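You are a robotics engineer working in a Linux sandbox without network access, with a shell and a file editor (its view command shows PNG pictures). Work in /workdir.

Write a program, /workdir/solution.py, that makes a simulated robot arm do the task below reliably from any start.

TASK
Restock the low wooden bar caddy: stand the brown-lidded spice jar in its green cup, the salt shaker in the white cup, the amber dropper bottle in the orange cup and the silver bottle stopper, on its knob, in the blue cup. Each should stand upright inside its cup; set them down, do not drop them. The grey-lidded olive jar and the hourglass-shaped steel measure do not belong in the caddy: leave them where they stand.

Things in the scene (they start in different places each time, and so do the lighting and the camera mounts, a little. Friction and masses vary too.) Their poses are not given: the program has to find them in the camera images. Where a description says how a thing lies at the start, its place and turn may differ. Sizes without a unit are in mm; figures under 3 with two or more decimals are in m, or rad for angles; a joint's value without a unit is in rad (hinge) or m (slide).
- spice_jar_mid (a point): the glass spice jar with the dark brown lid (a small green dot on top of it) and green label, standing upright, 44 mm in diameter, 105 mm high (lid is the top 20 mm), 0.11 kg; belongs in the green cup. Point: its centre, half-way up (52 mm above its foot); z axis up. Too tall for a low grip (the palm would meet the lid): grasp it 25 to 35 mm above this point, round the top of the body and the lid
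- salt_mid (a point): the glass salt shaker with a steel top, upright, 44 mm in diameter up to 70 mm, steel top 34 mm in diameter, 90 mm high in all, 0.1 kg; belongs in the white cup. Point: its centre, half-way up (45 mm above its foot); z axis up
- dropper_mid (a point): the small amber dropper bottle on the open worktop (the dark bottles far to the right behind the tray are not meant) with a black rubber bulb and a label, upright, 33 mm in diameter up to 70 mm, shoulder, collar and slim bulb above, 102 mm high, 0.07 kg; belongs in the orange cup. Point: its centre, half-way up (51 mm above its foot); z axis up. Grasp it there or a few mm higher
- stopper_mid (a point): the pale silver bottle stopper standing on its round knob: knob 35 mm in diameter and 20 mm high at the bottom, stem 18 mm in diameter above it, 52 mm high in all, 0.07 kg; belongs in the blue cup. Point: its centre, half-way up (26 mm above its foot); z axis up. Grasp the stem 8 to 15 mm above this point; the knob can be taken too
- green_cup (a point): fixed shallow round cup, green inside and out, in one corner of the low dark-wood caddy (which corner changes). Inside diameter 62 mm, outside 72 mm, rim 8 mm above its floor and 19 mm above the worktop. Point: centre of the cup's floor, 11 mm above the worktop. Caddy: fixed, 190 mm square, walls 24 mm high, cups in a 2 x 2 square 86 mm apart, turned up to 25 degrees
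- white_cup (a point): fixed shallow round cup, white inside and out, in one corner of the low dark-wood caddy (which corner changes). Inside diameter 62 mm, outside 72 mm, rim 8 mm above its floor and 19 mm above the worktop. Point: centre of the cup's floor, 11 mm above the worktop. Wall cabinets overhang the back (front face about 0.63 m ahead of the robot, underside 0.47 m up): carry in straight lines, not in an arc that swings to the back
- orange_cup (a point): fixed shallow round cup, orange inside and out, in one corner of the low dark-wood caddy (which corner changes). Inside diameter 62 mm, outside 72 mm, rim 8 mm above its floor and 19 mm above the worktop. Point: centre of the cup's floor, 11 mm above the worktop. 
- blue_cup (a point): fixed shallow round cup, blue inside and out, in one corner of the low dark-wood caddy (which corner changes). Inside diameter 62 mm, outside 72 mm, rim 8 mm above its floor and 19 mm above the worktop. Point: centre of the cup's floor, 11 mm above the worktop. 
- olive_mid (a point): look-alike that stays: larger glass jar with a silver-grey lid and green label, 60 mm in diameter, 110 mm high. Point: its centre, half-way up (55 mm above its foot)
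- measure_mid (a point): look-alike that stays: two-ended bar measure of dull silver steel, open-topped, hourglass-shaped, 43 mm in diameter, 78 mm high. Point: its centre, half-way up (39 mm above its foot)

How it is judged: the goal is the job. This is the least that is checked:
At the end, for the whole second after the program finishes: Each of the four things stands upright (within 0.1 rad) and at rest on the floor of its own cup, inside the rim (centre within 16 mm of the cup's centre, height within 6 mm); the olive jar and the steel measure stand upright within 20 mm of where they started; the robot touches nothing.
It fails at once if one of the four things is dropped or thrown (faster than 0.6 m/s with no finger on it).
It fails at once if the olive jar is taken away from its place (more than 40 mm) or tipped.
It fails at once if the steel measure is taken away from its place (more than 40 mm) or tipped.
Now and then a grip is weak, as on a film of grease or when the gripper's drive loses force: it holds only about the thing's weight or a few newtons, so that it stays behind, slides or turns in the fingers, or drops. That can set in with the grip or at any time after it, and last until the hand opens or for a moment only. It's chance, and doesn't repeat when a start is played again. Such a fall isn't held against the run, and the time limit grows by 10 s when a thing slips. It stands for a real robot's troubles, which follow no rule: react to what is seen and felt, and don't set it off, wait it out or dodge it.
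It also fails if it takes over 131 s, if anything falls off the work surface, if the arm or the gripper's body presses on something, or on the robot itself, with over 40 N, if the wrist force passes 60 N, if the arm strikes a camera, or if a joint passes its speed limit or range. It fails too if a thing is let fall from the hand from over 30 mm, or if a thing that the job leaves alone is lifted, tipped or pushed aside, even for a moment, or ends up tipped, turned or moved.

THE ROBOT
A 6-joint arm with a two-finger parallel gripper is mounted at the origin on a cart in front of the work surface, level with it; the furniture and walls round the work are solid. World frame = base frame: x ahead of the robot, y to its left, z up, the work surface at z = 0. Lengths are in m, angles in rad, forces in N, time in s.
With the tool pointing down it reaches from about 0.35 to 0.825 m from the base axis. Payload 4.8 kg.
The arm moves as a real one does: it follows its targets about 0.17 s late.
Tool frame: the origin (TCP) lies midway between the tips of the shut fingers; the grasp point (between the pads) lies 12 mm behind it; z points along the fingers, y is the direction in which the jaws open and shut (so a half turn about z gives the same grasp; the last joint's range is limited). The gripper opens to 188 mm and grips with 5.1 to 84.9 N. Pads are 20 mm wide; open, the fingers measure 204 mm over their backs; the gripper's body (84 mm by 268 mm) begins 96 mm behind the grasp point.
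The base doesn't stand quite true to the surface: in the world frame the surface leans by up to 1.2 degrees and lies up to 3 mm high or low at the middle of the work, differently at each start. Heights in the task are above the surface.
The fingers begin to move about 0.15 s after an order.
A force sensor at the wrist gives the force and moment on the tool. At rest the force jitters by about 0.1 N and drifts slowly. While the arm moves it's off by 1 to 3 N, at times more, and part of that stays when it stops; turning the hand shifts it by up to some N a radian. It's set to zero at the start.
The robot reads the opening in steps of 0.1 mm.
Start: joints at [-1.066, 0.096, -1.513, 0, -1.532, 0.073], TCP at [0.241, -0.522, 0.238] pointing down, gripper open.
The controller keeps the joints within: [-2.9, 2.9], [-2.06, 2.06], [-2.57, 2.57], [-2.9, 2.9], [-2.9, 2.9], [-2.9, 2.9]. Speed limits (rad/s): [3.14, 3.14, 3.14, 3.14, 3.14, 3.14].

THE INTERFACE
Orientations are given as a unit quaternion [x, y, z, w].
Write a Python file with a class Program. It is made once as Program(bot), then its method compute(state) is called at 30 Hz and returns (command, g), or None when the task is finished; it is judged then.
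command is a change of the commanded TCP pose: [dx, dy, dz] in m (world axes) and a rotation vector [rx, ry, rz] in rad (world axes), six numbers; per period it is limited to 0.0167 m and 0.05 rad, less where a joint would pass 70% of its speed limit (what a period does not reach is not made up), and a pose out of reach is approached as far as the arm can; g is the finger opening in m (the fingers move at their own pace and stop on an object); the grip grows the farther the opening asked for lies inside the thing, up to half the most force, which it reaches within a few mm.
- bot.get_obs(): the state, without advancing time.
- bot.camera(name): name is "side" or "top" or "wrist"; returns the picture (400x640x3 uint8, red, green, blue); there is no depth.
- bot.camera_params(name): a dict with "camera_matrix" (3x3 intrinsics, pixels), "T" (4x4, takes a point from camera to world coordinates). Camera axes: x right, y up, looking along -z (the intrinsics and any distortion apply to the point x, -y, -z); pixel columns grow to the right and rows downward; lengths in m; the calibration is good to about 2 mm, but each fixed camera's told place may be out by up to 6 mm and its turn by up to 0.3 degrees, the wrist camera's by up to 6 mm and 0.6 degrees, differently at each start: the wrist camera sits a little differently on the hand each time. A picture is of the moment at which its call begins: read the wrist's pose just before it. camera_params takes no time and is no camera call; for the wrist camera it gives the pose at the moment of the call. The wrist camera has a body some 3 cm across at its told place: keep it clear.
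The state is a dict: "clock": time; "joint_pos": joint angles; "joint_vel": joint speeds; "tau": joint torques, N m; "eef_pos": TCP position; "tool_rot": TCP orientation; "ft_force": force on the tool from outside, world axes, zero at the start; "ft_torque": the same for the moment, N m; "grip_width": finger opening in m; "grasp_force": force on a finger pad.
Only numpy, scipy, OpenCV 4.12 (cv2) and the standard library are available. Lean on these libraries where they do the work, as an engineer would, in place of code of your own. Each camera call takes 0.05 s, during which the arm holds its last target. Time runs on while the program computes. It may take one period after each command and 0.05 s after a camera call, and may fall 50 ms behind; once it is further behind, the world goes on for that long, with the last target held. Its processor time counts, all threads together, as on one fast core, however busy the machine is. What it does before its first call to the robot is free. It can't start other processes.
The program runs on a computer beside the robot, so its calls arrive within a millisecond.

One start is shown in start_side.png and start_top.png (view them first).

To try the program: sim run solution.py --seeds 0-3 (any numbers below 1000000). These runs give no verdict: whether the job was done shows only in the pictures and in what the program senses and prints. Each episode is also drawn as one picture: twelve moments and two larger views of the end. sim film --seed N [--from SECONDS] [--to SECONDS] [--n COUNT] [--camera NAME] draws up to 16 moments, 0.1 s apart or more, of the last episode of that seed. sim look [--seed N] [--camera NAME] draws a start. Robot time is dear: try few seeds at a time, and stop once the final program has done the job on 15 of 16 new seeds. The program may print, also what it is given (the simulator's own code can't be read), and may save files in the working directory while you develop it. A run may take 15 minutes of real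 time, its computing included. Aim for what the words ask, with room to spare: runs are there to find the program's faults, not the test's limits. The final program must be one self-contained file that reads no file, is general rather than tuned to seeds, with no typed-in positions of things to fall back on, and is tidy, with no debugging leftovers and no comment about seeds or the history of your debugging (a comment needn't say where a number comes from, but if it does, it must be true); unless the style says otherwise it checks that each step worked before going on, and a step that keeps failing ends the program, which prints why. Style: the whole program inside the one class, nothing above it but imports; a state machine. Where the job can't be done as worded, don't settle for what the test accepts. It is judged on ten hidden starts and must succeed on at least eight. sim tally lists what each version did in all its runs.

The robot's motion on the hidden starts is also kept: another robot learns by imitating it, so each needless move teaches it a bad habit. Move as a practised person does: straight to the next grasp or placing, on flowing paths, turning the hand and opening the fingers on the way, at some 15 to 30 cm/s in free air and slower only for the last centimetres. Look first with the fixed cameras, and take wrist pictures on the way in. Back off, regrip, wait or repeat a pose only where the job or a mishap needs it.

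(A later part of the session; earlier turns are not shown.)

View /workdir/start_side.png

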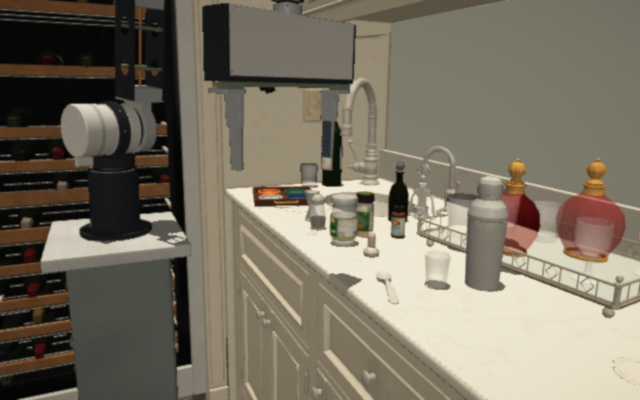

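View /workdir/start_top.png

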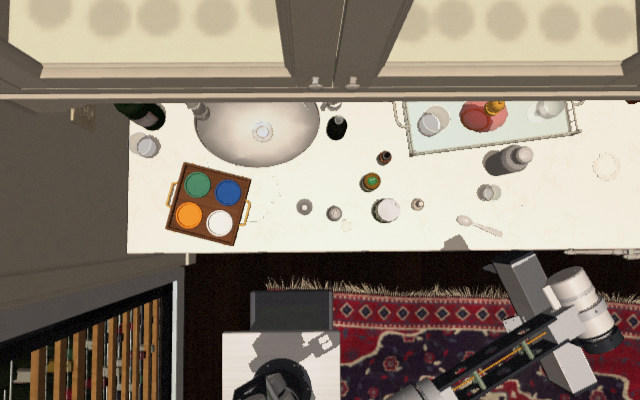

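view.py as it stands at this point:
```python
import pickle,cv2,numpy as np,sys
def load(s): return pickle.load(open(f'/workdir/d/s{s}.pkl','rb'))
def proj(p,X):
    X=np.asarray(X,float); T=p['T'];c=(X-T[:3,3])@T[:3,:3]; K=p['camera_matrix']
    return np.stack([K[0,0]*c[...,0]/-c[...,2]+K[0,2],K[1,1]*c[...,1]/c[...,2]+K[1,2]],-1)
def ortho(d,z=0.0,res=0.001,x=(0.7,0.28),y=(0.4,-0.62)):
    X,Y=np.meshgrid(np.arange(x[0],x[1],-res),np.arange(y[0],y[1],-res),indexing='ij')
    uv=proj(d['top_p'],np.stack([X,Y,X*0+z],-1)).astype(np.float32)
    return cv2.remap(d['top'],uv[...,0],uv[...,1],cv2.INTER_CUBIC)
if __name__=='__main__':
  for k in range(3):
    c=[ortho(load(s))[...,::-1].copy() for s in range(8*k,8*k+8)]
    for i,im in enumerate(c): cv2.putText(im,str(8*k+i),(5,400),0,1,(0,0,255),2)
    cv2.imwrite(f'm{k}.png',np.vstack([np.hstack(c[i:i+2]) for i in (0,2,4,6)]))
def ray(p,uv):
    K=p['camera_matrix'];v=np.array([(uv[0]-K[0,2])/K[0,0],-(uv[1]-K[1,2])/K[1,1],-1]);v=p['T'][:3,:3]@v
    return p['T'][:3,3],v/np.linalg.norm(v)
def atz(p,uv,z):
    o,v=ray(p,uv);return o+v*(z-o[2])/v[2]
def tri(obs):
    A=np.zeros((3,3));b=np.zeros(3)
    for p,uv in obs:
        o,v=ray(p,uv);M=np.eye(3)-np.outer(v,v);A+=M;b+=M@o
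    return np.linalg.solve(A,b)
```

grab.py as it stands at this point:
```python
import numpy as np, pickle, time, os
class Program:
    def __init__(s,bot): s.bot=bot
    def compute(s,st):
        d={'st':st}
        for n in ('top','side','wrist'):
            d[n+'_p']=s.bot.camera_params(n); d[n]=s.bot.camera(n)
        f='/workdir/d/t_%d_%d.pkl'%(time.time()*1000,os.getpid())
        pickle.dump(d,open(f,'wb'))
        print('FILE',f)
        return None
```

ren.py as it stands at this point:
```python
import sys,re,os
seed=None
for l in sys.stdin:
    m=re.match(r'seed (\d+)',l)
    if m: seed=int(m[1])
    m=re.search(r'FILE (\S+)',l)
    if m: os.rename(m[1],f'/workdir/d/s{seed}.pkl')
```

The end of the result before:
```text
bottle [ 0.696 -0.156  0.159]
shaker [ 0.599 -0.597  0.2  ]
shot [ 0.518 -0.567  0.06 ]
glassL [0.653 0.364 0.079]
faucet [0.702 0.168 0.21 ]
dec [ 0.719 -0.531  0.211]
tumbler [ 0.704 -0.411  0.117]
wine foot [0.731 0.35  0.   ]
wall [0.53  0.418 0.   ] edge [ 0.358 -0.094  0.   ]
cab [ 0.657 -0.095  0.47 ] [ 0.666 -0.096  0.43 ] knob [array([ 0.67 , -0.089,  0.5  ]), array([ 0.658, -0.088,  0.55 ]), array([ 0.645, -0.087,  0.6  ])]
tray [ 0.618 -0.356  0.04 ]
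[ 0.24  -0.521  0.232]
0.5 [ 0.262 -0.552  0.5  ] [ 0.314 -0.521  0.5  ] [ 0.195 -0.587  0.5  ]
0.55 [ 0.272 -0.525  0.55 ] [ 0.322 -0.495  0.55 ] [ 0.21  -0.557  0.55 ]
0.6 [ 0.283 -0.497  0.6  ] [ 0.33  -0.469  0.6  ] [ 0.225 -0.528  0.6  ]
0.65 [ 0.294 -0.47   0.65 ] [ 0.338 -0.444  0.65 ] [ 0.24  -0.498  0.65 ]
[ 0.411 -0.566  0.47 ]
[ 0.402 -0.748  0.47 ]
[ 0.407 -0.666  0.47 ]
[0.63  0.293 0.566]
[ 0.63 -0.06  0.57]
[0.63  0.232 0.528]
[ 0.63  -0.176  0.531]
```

```bash
cd /workdir; cat > fly.py <<'E'
import numpy as np, pickle, time, os
from scipy.spatial.transform import Rotation as R
def rot(yaw,tilt=0): return R.from_euler('z',yaw)*R.from_euler('y',-tilt)*R.from_euler('x',np.pi)
class Program:
    def __init__(s,bot): s.bot=bot; s.gen=None; s.log=[]; s.pics=[]
    def snap(s,*names):
        for n in names:
            st=s.bot.get_obs();p=s.bot.camera_params(n); s.pics.append((n,st,p,s.bot.camera(n)))
    def move(s,p,r,T,g,every=0):
        p0,r0=s.p.copy(),s.r; dv=(r*r0.inv()).as_rotvec(); n=int(T*30)
        for i in range(1,n+1):
            u=i/n;u=u*u*(3-2*u); q=p0+(np.array(p)-p0)*u; rr=R.from_rotvec(dv*u)*r0
            c=np.r_[q-s.p,(rr*s.r.inv()).as_rotvec()]; s.p,s.r=q,rr
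            yield c,g
            if every and i%every==0: s.snap('wrist')
    def run(s,st):
        s.p=st['eef_pos'].copy(); s.r=R.from_quat(st['tool_rot'])
        s.snap('top','side','wrist')
        yield from s.move([.48,-.38,.16],rot(0),1.8,.188,12)
        yield from s.move([.48,-.38,.16],rot(0),.6,.07); s.snap('wrist','top','side')
        yield from s.move([.48,.15,.15],rot(0),3,.07,9)
        yield from s.move([.48,.15,.10],rot(0),.7,.07)
        yield from s.move([.48,.15,.10],rot(0),.6,.07); s.snap('wrist','top','side')
        yield from s.move([.48,.15,.15],rot(-1.4),1.6,.04,15)
        yield from s.move([.48,-.3,.15],rot(-1.0,.2),2.6,.07,9)
        yield from s.move([.48,-.3,.15],rot(-1.0,.2),.6,.07); s.snap('wrist','top','side')
    def compute(s,st):
        if s.gen is None: s.gen=s.run(st)
        o=next(s.gen,None)
        s.log.append((st,s.p.copy(),s.r.as_quat(),o[1] if o else 0))
        if o is None:
            f='/workdir/d/t_%d_%d.pkl'%(time.time()*1000,os.getpid()); pickle.dump((s.log,s.pics),open(f,'wb')); print('FILE',f)
        return o
E
sed -i "s#f'/workdir/d/s{seed}.pkl')#f'/workdir/d/{sys.argv[1]}{seed}.pkl')#; s#^    m=re.match#    print(l,end='') if 'FILE' not in l else 0\n    m=re.match#" ren.py
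sim run fly.py --seeds 2,20 | python3 ren.py f || true; ls d | grep f; python3 -c "import matplotlib"
```

```text
seed 2: ran (14.65 s)
  peaks (forces smoothed over 0.04 s; joint_speed as a share of its limit): {'wrist_N': 3.69, 'joint_speed': 0.42}
  printed:
seed 20: ran (14.65 s)
  peaks (forces smoothed over 0.04 s; joint_speed as a share of its limit): {'wrist_N': 3.37, 'joint_speed': 0.42}
  printed:
seed 2 drawn, picture: /workdir/pics/film_28_2.png
seed 20 drawn, picture: /workdir/pics/film_28_20.png
2 run
f2.pkl
f20.pkl
Traceback (most recent call last):
  File "<string>", line 1, in <module>
    import matplotlib
ModuleNotFoundError: No module named 'matplotlib'
```

```bash
cd /workdir; python3 -c "
from view import *
np.set_printoptions(precision=4,suppress=True,linewidth=160)
log,pics=pickle.load(open('d/f2.pkl','rb'))
for st,p,q,g in log[:260:4]: print('%.3f'%st['clock'],p,st['eef_pos']-p,st['ft_force'].round(1),round(st['grip_width'],4),g)
w=[im[...,::-1] for n,st,p,im in pics if n=='wrist']
print(len(w))
w=[w[i] for i in (3,4,5,7,9,10,12,14,16,19,24,len(w)-1)]
cv2.imwrite('m0.png',np.vstack([np.hstack(w[i:i+3]) for i in (0,3,6,9)]))
w=[im[...,::-1] for n,st,p,im in pics if n!='wrist'][2:]
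cv2.imwrite('m1.png',cv2.resize(np.vstack([np.hstack(w[i:i+2]) for i in (0,2,4)]),None,fx=1.5,fy=1.5,interpolation=cv2.INTER_CUBIC))
"
```

View /workdir/m0.png

View /workdir/m1.png

View /workdir/pics/film_28_2.png

```text
0.000 [ 0.2448 -0.5214  0.2353] [-0.0002 -0.0001  0.0001] [0. 0. 0.] 0.1881 0.188
0.283 [ 0.2503 -0.5181  0.2335] [-0.0057 -0.0035  0.0019] [-0.1 -0.2 -0.1] 0.1881 0.188
0.417 [ 0.262  -0.5111  0.2298] [-0.0166 -0.0101  0.0057] [-0.3 -0.5 -1.2] 0.188 0.188
0.550 [ 0.2789 -0.5009  0.2243] [-0.0286 -0.0169  0.0105] [-1.7 -0.7  1. ] 0.188 0.188
0.733 [ 0.2999 -0.4883  0.2176] [-0.0281 -0.0161  0.0117] [ 0.  -0.9  0.2] 0.188 0.188
0.867 [ 0.3237 -0.474   0.21  ] [-0.0352 -0.0201  0.0139] [ 0.3 -1.   0.3] 0.188 0.188
1.000 [ 0.3492 -0.4586  0.2018] [-0.04   -0.0231  0.0158] [-0.3  0.1  1. ] 0.188 0.188
1.183 [ 0.3753 -0.4429  0.1935] [-0.0344 -0.0193  0.0181] [-0.8 -0.7 -0. ] 0.188 0.188
1.317 [ 0.4009 -0.4276  0.1853] [-0.0419 -0.0233  0.0192] [-1.  -2.  -0.6] 0.188 0.188
1.450 [ 0.4247 -0.4133  0.1777] [-0.0414 -0.0209  0.0187] [ 0.   0.3 -1.4] 0.188 0.188
1.633 [ 0.4456 -0.4007  0.171 ] [-0.0328 -0.0143  0.014 ] [ 0.2 -0.8 -0.2] 0.188 0.188
1.767 [ 0.4626 -0.3905  0.1656] [-0.0346 -0.0147  0.0122] [-0.4 -1.9 -0.7] 0.188 0.188
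1.900 [ 0.4743 -0.3834  0.1618] [-0.0265 -0.0088  0.0101] [-0.8 -0.7  1.7] 0.188 0.188
2.083 [ 0.4798 -0.3801  0.1601] [-0.0136 -0.0025  0.0067] [ 0.3  0.1 -0.1] 0.188 0.188
2.217 [ 0.48 -0.38  0.16] [-0.007  -0.0002  0.0043] [ 0.3  0.7 -0.4] 0.188 0.07
2.350 [ 0.48 -0.38  0.16] [-0.0048 -0.0002  0.0034] [-0.2  0.3  0.2] 0.1827 0.07
2.483 [ 0.48 -0.38  0.16] [-0.0044 -0.0005  0.0032] [-0.2  0.   0. ] 0.1539 0.07
2.617 [ 0.48 -0.38  0.16] [-0.0042 -0.0007  0.0032] [-0.2  0.1 -0. ] 0.1219 0.07
2.750 [ 0.48   -0.3798  0.16  ] [-0.0041 -0.0009  0.0031] [-0.1  0.1  0. ] 0.0896 0.07
3.033 [ 0.48   -0.3753  0.1599] [-0.0041 -0.0055  0.0032] [-0.4 -0.3  0.1] 0.0701 0.07
3.167 [ 0.48   -0.3652  0.1597] [-0.0023 -0.0139  0.0032] [ 0.2 -0.5  0.7] 0.07 0.07
3.350 [ 0.48   -0.35    0.1594] [-0.0027 -0.0187  0.0029] [ 0.5 -1.   0.5] 0.07 0.07
3.483 [ 0.48   -0.3304  0.1591] [-0.0041 -0.0279  0.0033] [-0.3 -0.4  0.2] 0.07 0.07
3.667 [ 0.48   -0.3069  0.1586] [-0.0057 -0.0282  0.0039] [-0.6 -1.5  0.8] 0.07 0.07
3.800 [ 0.48   -0.28    0.1581] [-0.0046 -0.0362  0.004 ] [0.  0.1 1.1] 0.07 0.07
3.983 [ 0.48   -0.2504  0.1576] [-0.0023 -0.033   0.0041] [ 0.9  0.9 -0.5] 0.07 0.07
4.117 [ 0.48   -0.2185  0.157 ] [-0.0038 -0.0421  0.0042] [-0.6 -1.3  0.6] 0.07 0.07
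4.250 [ 0.48   -0.1849  0.1563] [-0.0046 -0.0504  0.0044] [ 0.4 -0.4  0.4] 0.07 0.07
4.433 [ 0.48   -0.1502  0.1557] [-0.0047 -0.0446  0.0045] [-0.1  0.6 -0.1] 0.07 0.07
4.567 [ 0.48  -0.115  0.155] [-0.0053 -0.0531  0.0046] [ 0.9 -0.8 -0.2] 0.07 0.07
4.750 [ 0.48   -0.0798  0.1543] [-0.0043 -0.0434  0.0046] [ 0.3 -2.1  0.4] 0.07 0.07
4.883 [ 0.48   -0.0451  0.1537] [-0.0049 -0.0527  0.0046] [1.3 0.6 0.5] 0.07 0.07
5.067 [ 0.48   -0.0115  0.153 ] [-0.0038 -0.0383  0.0045] [ 0.2  8.1 -1.3] 0.07 0.07
5.200 [0.48   0.0204 0.1524] [-0.0039 -0.0492  0.0046] [ 0.  -4.6 -1.1] 0.07 0.07
5.383 [0.48   0.05   0.1519] [-0.0039 -0.0341  0.0047] [-0.3  1.1 -1. ] 0.07 0.07
5.517 [0.48   0.0769 0.1514] [-0.0028 -0.0398  0.0053] [-1.  -0.3  0.7] 0.07 0.07
5.650 [0.48   0.1004 0.1509] [-0.0049 -0.0385  0.0038] [-0.5 -0.1 -0.6] 0.07 0.07
5.833 [0.48   0.12   0.1506] [-0.0046 -0.0282  0.0039] [ 0.3 -0.3  0.3] 0.07 0.07
5.967 [0.48   0.1352 0.1503] [-0.0035 -0.0274  0.0038] [-0.7  0.   0. ] 0.07 0.07
6.150 [0.48   0.1453 0.1501] [-0.0045 -0.0131  0.0034] [-0.1  0.9 -0.1] 0.07 0.07
6.283 [0.48   0.1498 0.15  ] [-0.0044 -0.0088  0.0032] [ 0.2 -0.7 -0.3] 0.07 0.07
6.467 [0.48   0.15   0.1472] [-0.0042 -0.0015  0.0059] [-0.3  0.7  0.1] 0.07 0.07
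6.600 [0.48  0.15  0.137] [-0.0032 -0.0006  0.0153] [-0.8 -0.7 -0.2] 0.07 0.07
6.733 [0.48   0.15   0.1232] [-0.0013  0.0002  0.0241] [1.3 0.5 0.1] 0.07 0.07
6.867 [0.48   0.15   0.1099] [-0.0025 -0.0003  0.024 ] [0.5 0.2 1. ] 0.07 0.07
7.000 [0.48   0.15   0.1013] [-0.0033 -0.0005  0.0185] [ 0.8 -0.4 -0. ] 0.07 0.07
7.133 [0.48 0.15 0.1 ] [-0.0039 -0.0006  0.0088] [ 0.7  0.2 -0.3] 0.07 0.07
7.267 [0.48 0.15 0.1 ] [-0.004  -0.0006  0.0044] [-0.4 -0.2  0.3] 0.07 0.07
7.400 [0.48 0.15 0.1 ] [-0.0038 -0.0005  0.0036] [-0.4  0.2  0.1] 0.07 0.07
7.533 [0.48 0.15 0.1 ] [-0.0039 -0.0005  0.0033] [-0.2  0.1  0.2] 0.07 0.07
7.667 [0.48 0.15 0.1 ] [-0.0039 -0.0006  0.0032] [-0.3  0.2  0.1] 0.07 0.07
7.950 [0.48  0.15  0.101] [-0.004  -0.0006  0.0022] [-0.5  0.1  0.1] 0.07 0.04
8.083 [0.48   0.15   0.1037] [-0.0039 -0.0006 -0.0005] [-0.3  0.4  0.6] 0.0586 0.04
8.217 [0.48   0.15   0.1078] [-0.0047 -0.0009 -0.0046] [-0.4 -0.2  0. ] 0.0414 0.04
8.350 [0.48  0.15  0.113] [-0.0065 -0.0016 -0.0091] [-0.2  0.2 -0.3] 0.04 0.04
8.533 [0.48   0.15   0.1188] [-0.0068 -0.0018 -0.0109] [ 0.9  0.2 -0.1] 0.04 0.04
8.667 [0.48  0.15  0.125] [-0.0067 -0.0017 -0.0122] [ 0.6  0.5 -0.4] 0.04 0.04
8.800 [0.48   0.15   0.1312] [-0.0066 -0.0016 -0.0125] [ 0.4 -0.5  0.7] 0.04 0.04
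8.983 [0.48  0.15  0.137] [-0.0065 -0.0012 -0.01  ] [-0.5 -0.5  0.6] 0.04 0.04
9.117 [0.48   0.15   0.1422] [-0.0067 -0.001  -0.0108] [ 0.1 -0.5  0.1] 0.04 0.04
9.250 [0.48   0.15   0.1463] [-0.0066 -0.0008 -0.01  ] [ 0.5  0.5 -0.3] 0.04 0.04
9.383 [0.48  0.15  0.149] [-0.0066 -0.0005 -0.0082] [-0.3 -0.2  0.5] 0.04 0.04
9.567 [0.48 0.15 0.15] [-0.0065 -0.0004 -0.005 ] [ 0.5 -0.5  0. ] 0.04 0.04
9.700 [0.48   0.1466 0.15  ] [-0.0065  0.0032 -0.0031] [ 0.4 -0.7  0. ] 0.04 0.07
9.833 [0.48   0.1368 0.15  ] [-0.0054  0.0115 -0.    ] [ 0.1  0.2 -0.5] 0.0515 0.07
29
```

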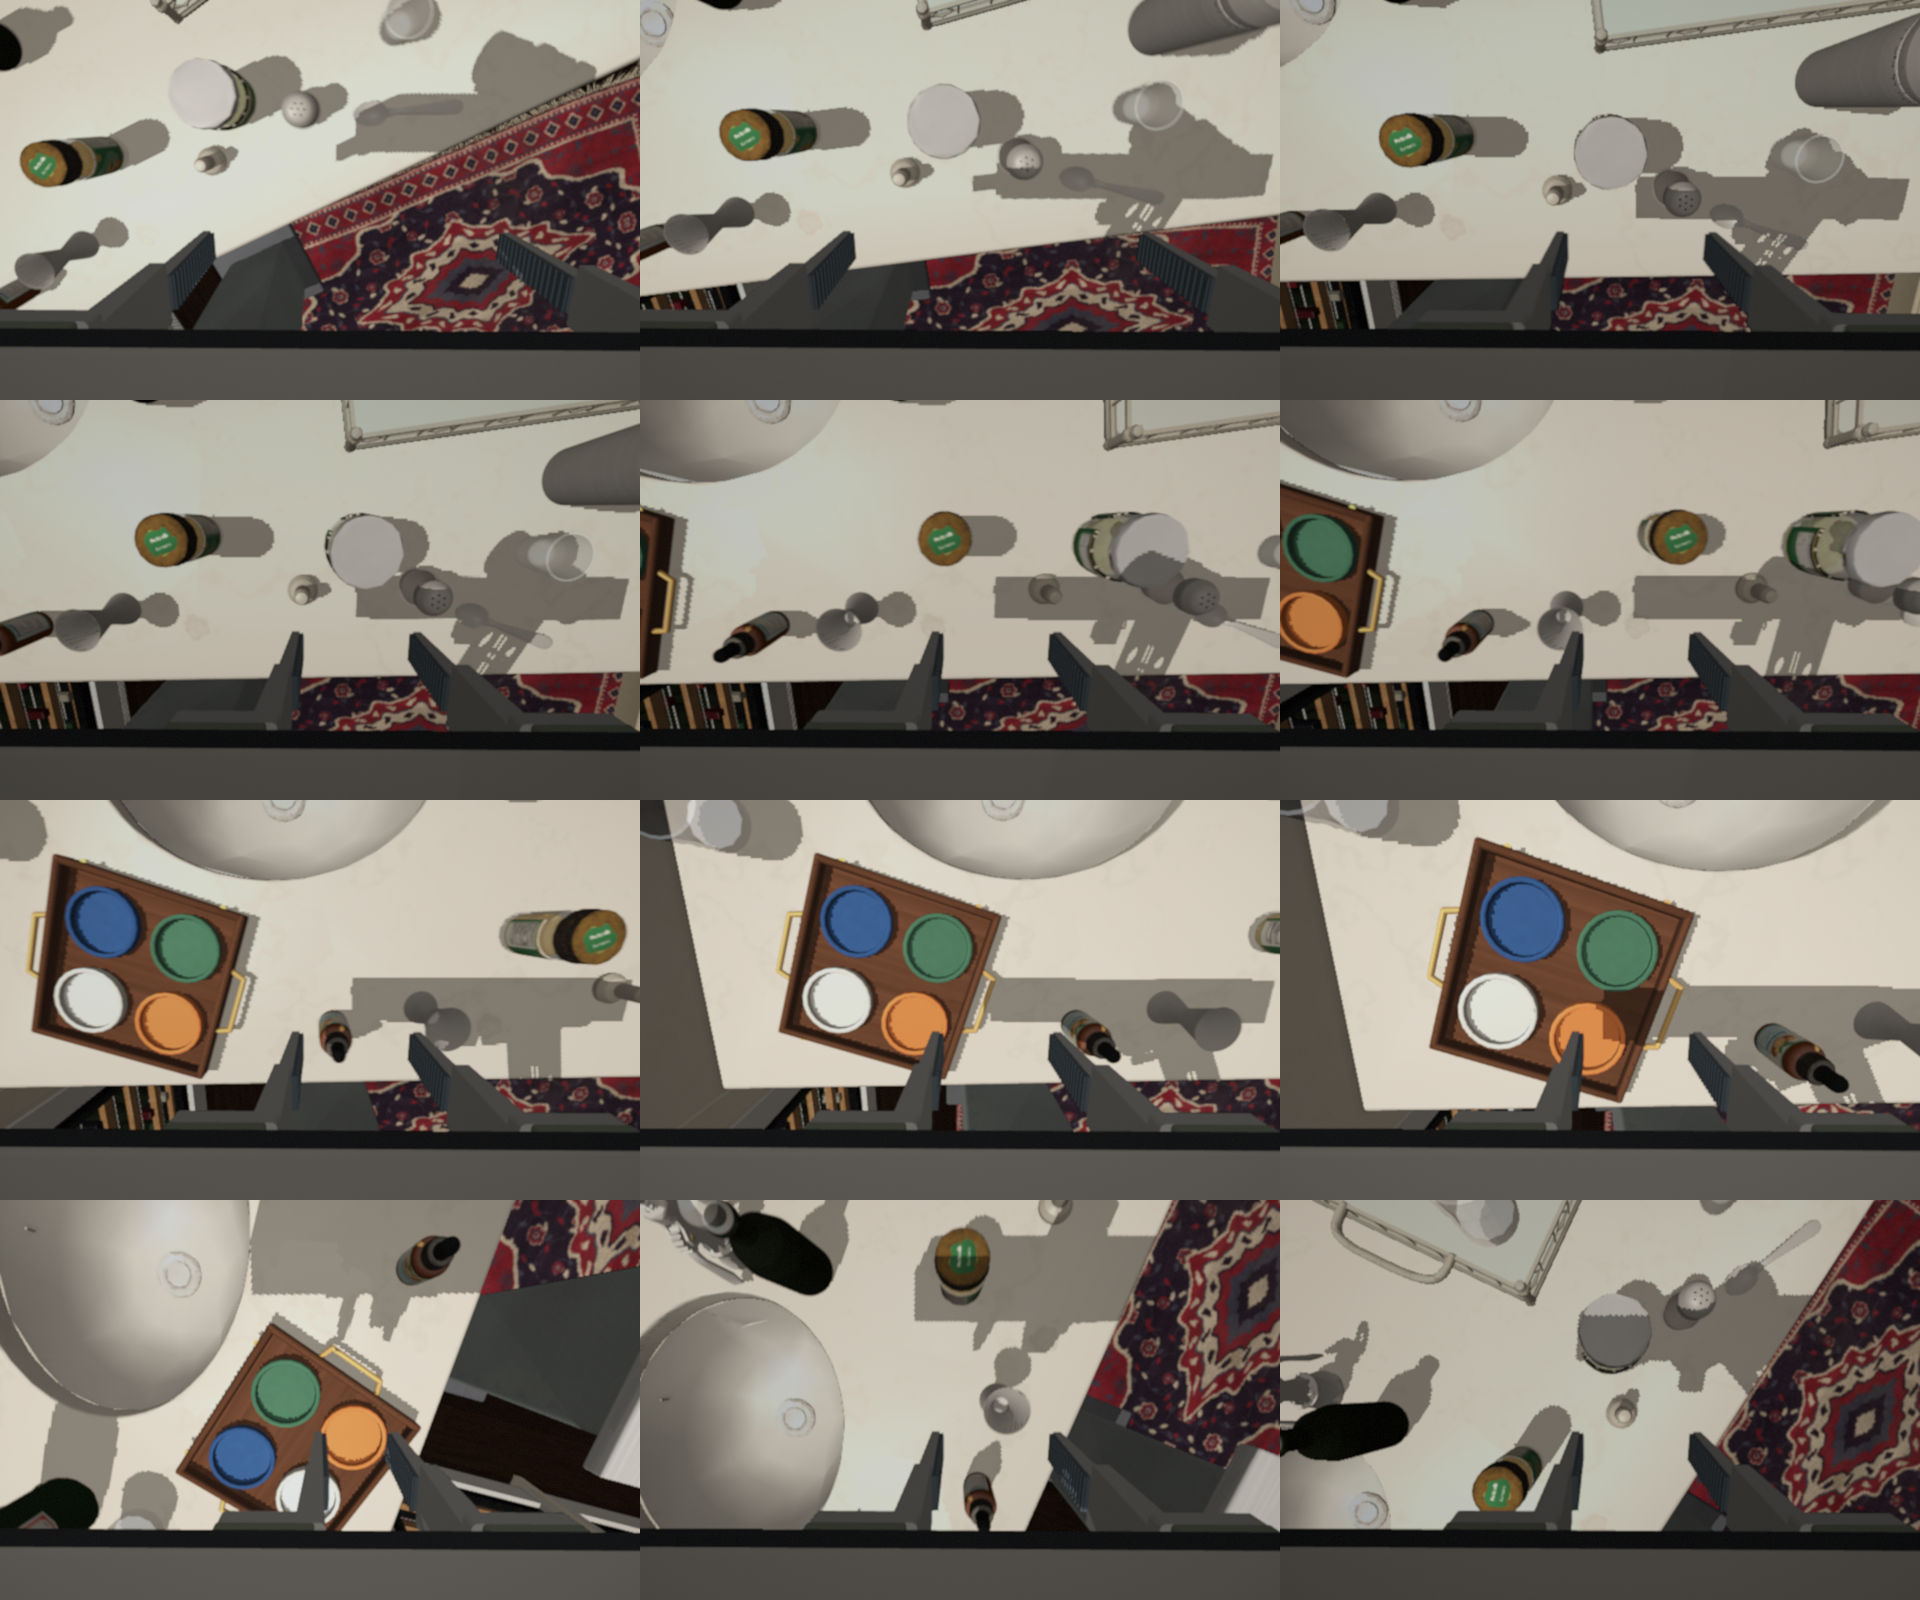

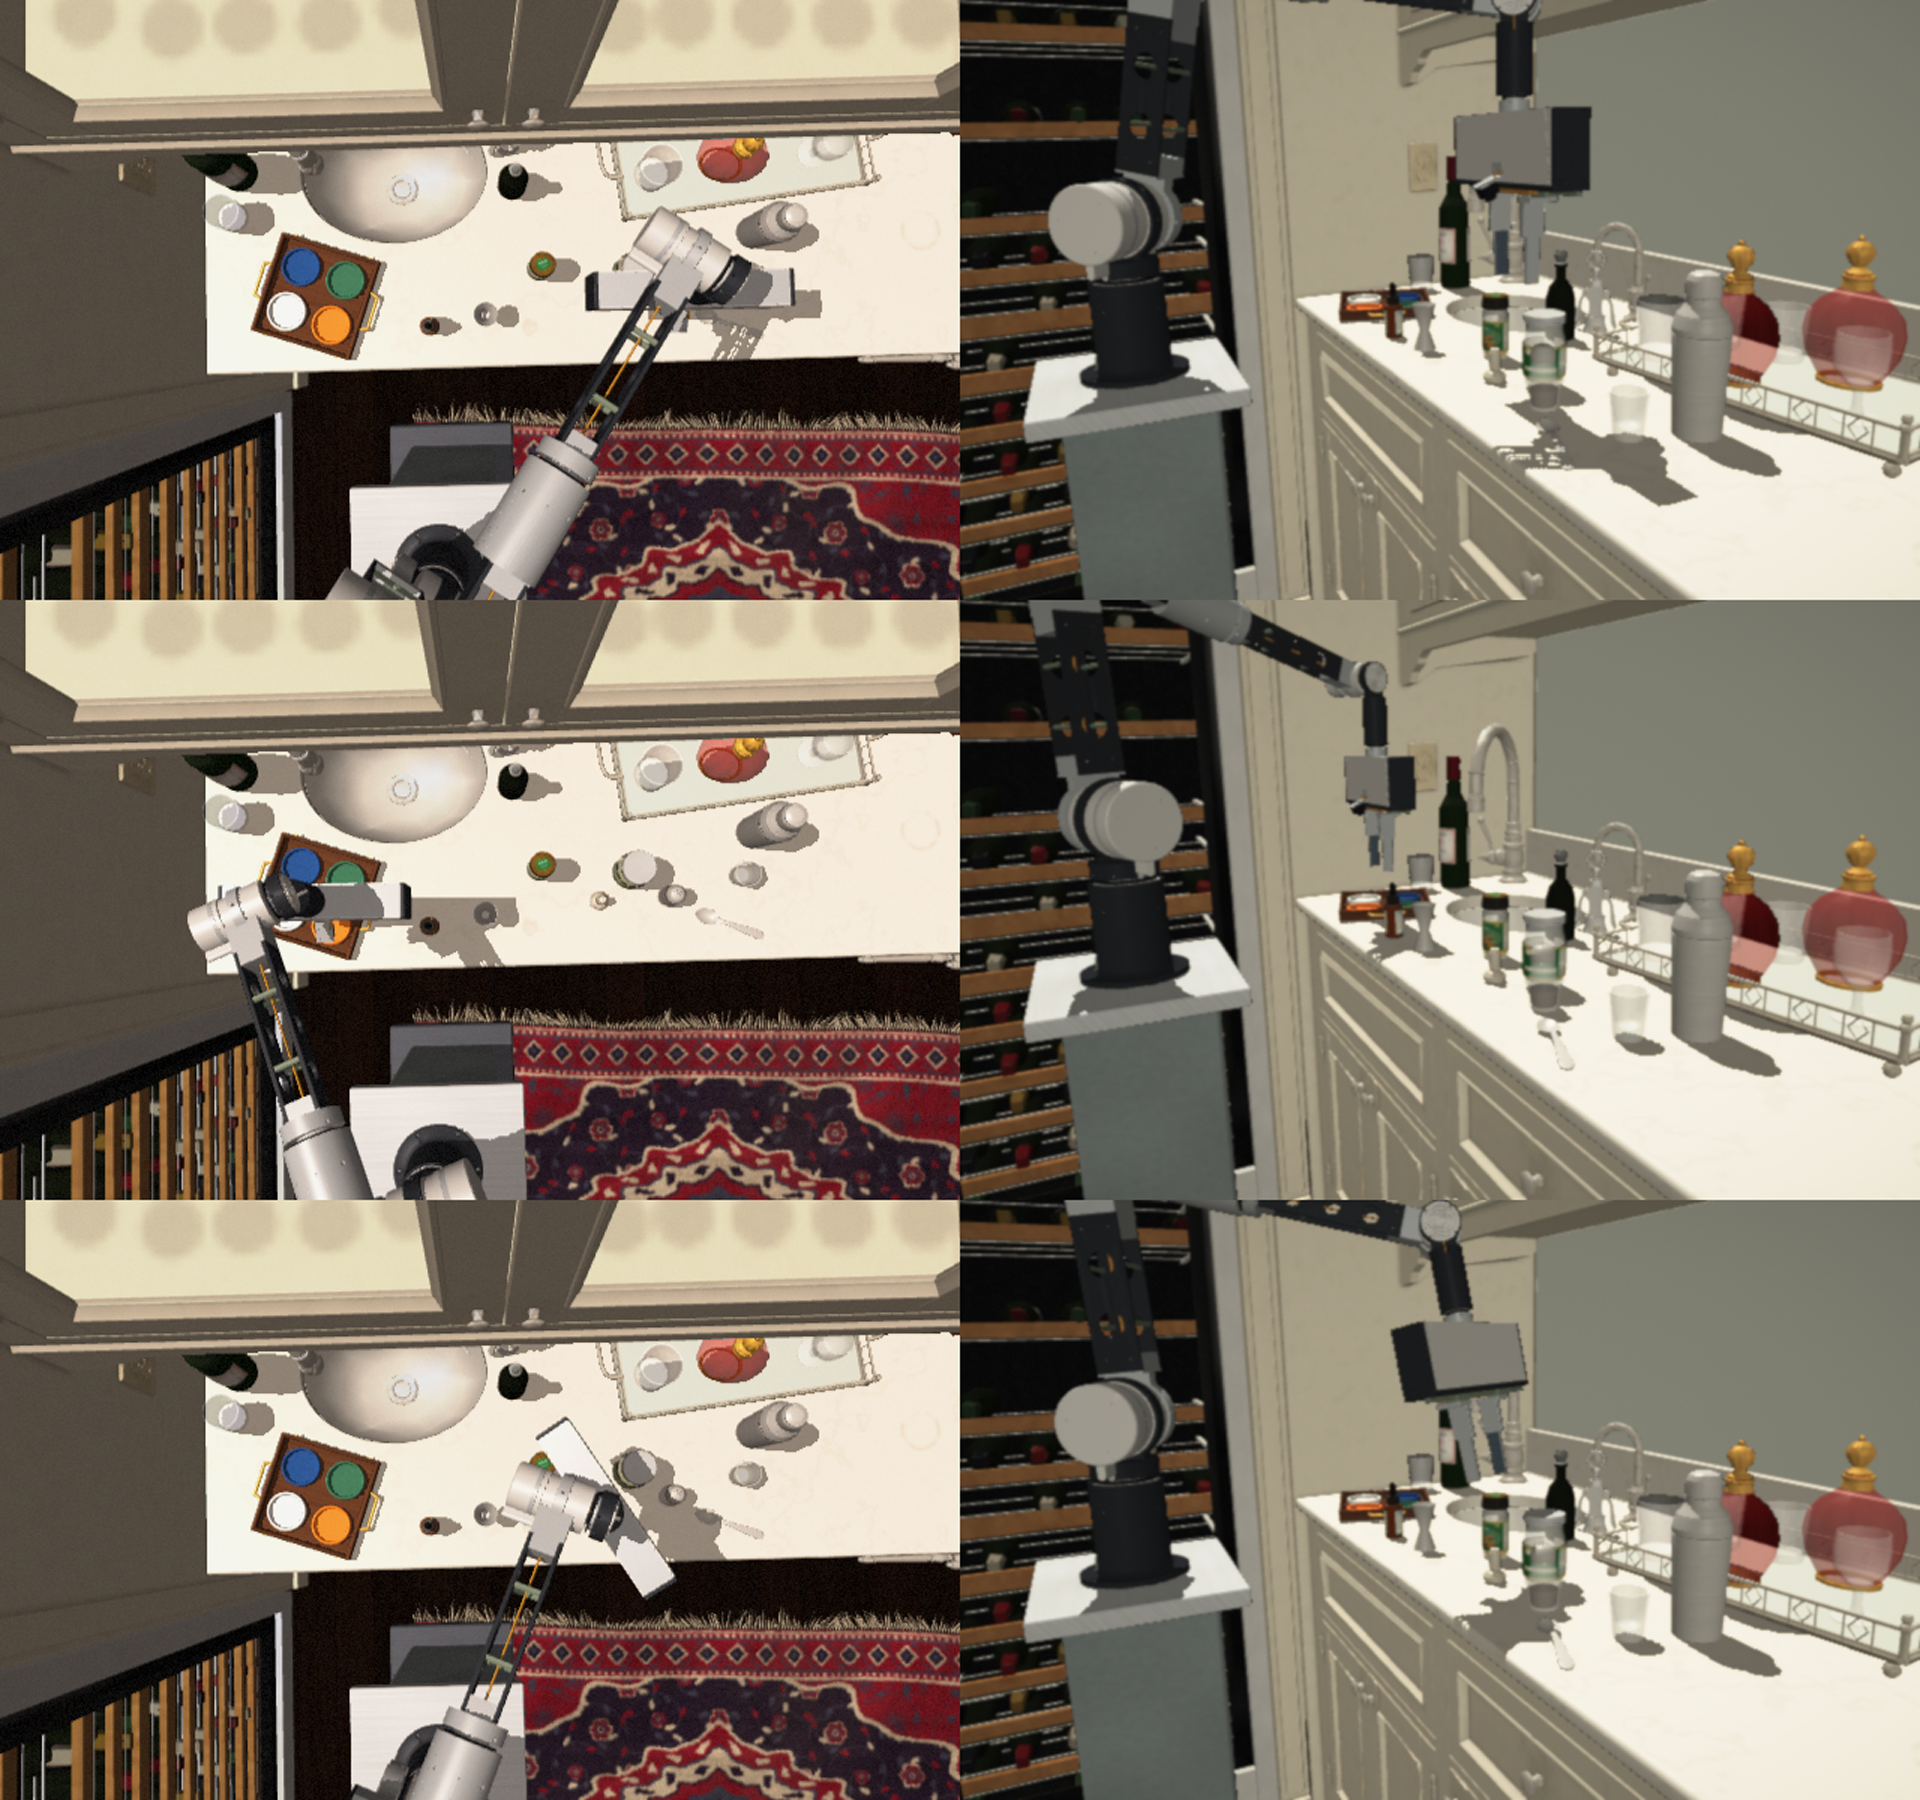

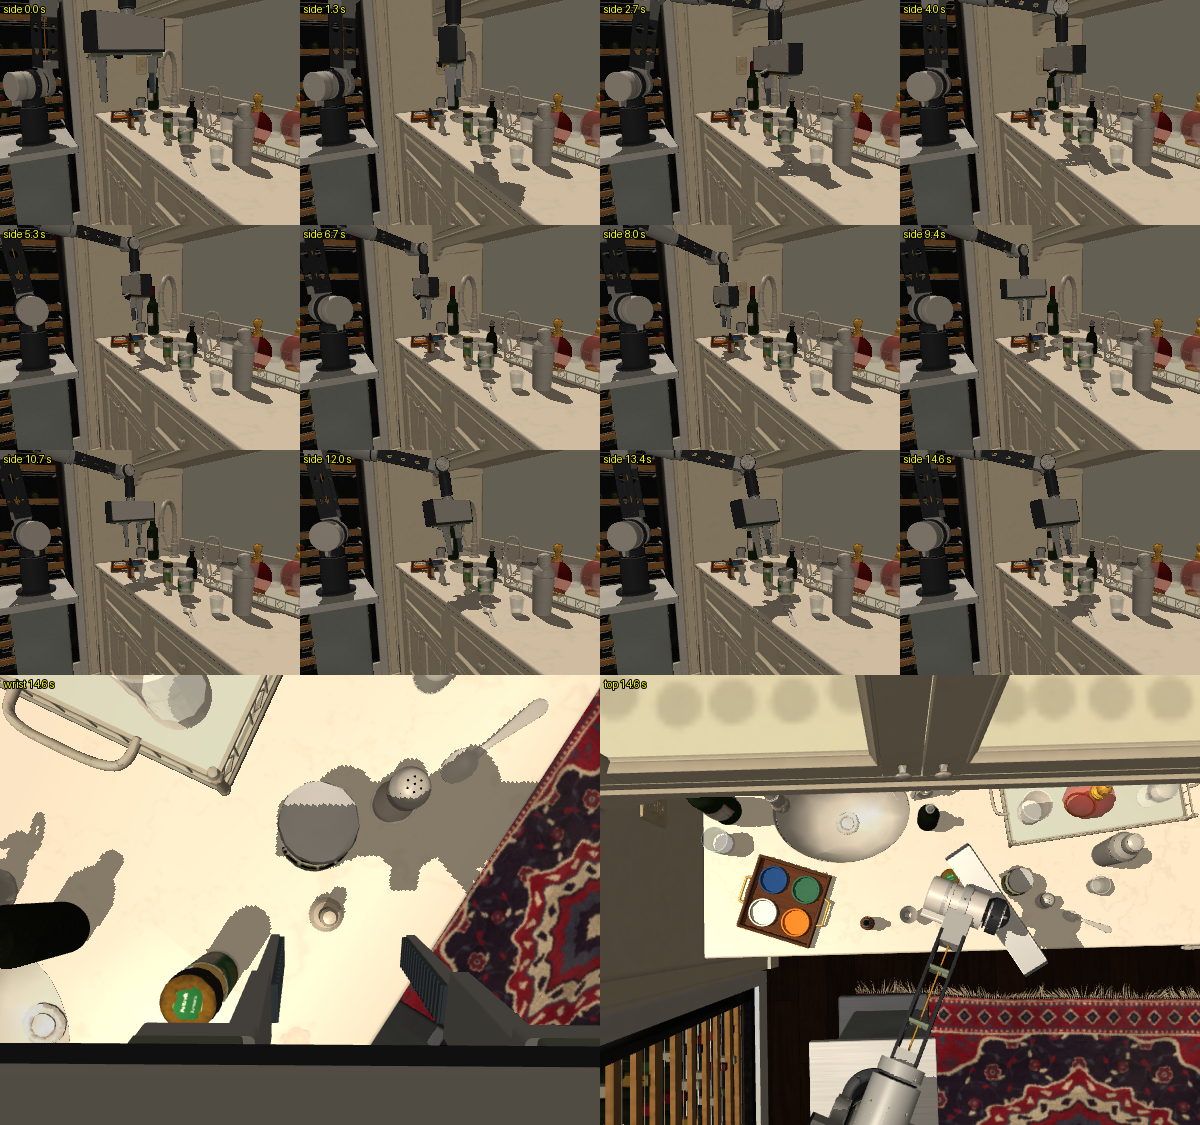

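```bash
cd /workdir; python3 -c "
from view import *
from scipy.spatial.transform import Rotation as R
from scipy.optimize import least_squares
np.set_printoptions(precision=4,suppress=True,linewidth=160)
log,pics=pickle.load(open('d/f2.pkl','rb'))
F=[(st,p) for n,st,p,im in pics if n!='wrist'][2:]
def rel(st,X):
    q=st['joint_pos'][0];v=X-st['eef_pos'];return np.array([v[0]*np.cos(q)+v[1]*np.sin(q),-v[0]*np.sin(q)+v[1]*np.cos(q),v[2]])
for k,(a,b,l) in enumerate([((738,280),(1515,0),(647,222)),((297,893),(1375,677),(197,935)),((620,1525),(1442,1222),(512,1483))]):
    st,t=F[2*k];s=F[2*k+1][1]
    X=tri([(t,(np.array(a)-[0,600*k])/1.5),(s,(np.array(b)-[960,600*k])/1.5)])
    L=atz(t,(np.array(l)-[0,600*k])/1.5,X[2])
    print(st['eef_pos'],st['joint_pos'],X,rel(st,X),rel(st,L))
st,t=F[0];print(R.from_quat(st['tool_rot']).inv().apply(tri([(t,np.array((675,330))/1.5),(F[1][1],np.array((1478-960,192))/1.5)])-st['eef_pos']))
for f in (2,20):
  log,pics=pickle.load(open(f'd/f{f}.pkl','rb'))
  t=np.array([l[0]['clock'] for l in log]);P=np.array([l[1] for l in log]);A=np.array([l[0]['eef_pos'] for l in log])
  from scipy.signal import lfilter
  tt=np.arange(0,t[-1],.002);C=P[np.searchsorted(t,tt,'right')-1]
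  def m(x):
    o=C-C[0]
    for tau in x[1:3]:
        a=np.exp(-.002/abs(tau));o=lfilter([1-a],[1,-a],o,axis=0)
    return np.stack([np.interp(t-x[0],tt,o[:,i]) for i in range(3)],1)+C[0]+x[3:]-A
  r=least_squares(lambda x:m(x)[20:].ravel(),[.08,.05,.03,0,0,0]);print(r.x,r.fun.std(),abs(r.fun).max(),A[0])
  for i in (78,225,285,len(log)-1): print(-m(r.x)[i]+r.x[3:],(R.from_quat(log[i][0]['tool_rot'])*R.from_quat(log[i][2]).inv()).as_rotvec())
  print(R.from_quat(log[0][0]['tool_rot']).as_euler('ZYX'))
  Fo=np.array([l[0]['ft_force'] for l in log]);print([(round(t[i],2),Fo[i].round(1)) for i in np.where(abs(Fo).max(1)>3)[0]])
"
python3 -c "
from view import *
o=[]
for f,idx in ((2,(3,7,9,12)),(20,(3,6,9,12))):
  log,pics=pickle.load(open(f'd/f{f}.pkl','rb'))
  w=[im[...,::-1] for n,st,p,im in pics if n=='wrist']
  o+=[cv2.resize(w[i][60:340],None,fx=1.6,fy=1.6,interpolation=cv2.INTER_CUBIC) for i in idx]
cv2.imwrite('m0.png',np.vstack([np.hstack(o[i:i+2]) for i in (0,2,4,6)]))"
```

View /workdir/m0.png

```text
[ 0.4759 -0.3807  0.1631] [-0.6044  0.2017 -1.5379 -0.0027 -1.398  -0.601 ] [ 0.4745 -0.3912  0.5241] [ 0.0048 -0.0094  0.3609] [0.01   0.1152 0.3609]
[0.4761 0.1494 0.1032] [ 0.3917 -0.0417 -1.9108 -0.0049 -1.2723  0.396 ] [0.4776 0.1347 0.4757] [-0.0042 -0.0142  0.3725] [0.0026 0.1163 0.3725]
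[ 0.4763 -0.3001  0.1531] [-0.4127 -0.0737 -1.8713 -0.1244 -1.1805  0.6268] [ 0.4304 -0.257   0.5144] [-0.0593  0.0211  0.3613] [-0.0608  0.157   0.3613]
[-0.0529 -0.0033 -0.1225]
[ 0.0933  0.0648  0.0314 -0.005  -0.0006  0.0027] 0.002023993479556449 0.007199761799847493 [ 0.2446 -0.5215  0.2353]
[-0.0035 -0.0009  0.0032] [-0.0046 -0.002  -0.0021]
[-0.0067 -0.0017 -0.0031] [-0.0077  0.0103  0.2509]
[-0.0043 -0.0022  0.0038] [ 0.0184  0.013  -0.0451]
[-0.0038 -0.0002  0.0031] [-0.0038  0.0027 -0.0022]
[-1.1361  0.002  -3.1372]
[(np.float64(1.57), array([ 3.5,  5.1, -1.1])), (np.float64(4.05), array([ 4.1,  4.4, -1.3])), (np.float64(4.18), array([-3. , -2.5,  0.3])), (np.float64(4.4), array([ 0.3,  3.5, -0.4])), (np.float64(4.5), array([-2.7, -3.1,  1.4])), (np.float64(4.72), array([1.9, 6.3, 1.4])), (np.float64(4.85), array([-0.7, -3.7, -0.5])), (np.float64(5.07), array([ 0.2,  8.1, -1.3])), (np.float64(5.1), array([ 0.9, -3.3, -0.9])), (np.float64(5.2), array([ 0. , -4.6, -1.1])), (np.float64(5.42), array([-2.2,  8.8, -0.3])), (np.float64(5.77), array([-0.9,  6.1,  0.5])), (np.float64(6.18), array([-1.3,  3.6, -0.1])), (np.float64(11.62), array([ 1.2,  3.7, -1.5])), (np.float64(11.83), array([-0.8, -3.1,  0.6]))]
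[ 0.0931  0.0577  0.0403 -0.0016 -0.0012  0.0057] 0.001896190570108318 0.006454595919062028 [ 0.2416 -0.5204  0.2323]
[-0.0008 -0.0025  0.0062] [-0.0042 -0.0077 -0.    ]
[-0.0036 -0.0031 -0.0001] [-0.0101  0.0056  0.2513]
[-0.0011 -0.0002  0.0069] [ 0.0138  0.0106 -0.0358]
[-0.001  -0.0017  0.0062] [-0.0084 -0.0004 -0.    ]
[-1.1395  0.0076 -3.1376]
[(np.float64(0.87), array([-4.3, -1.7, -0.4])), (np.float64(4.75), array([ 0.2,  3.8, -0.8])), (np.float64(4.88), array([-1.2, -4.2, -1.4])), (np.float64(4.92), array([-0.5,  3.8, -1.6])), (np.float64(5.1), array([ 0.6,  5.5, -1.9])), (np.float64(5.23), array([-1. , -3.5,  0.3])), (np.float64(10.37), array([ 0.8, -3.4, -0. ])), (np.float64(11.1), array([-0.5, -6.1, -2. ])), (np.float64(11.45), array([ 0.1, -5.3, -1.6])), (np.float64(11.87), array([-0.1,  3.5, -2.4])), (np.float64(12.15), array([-1.7, -3.5, -1.9]))]
```

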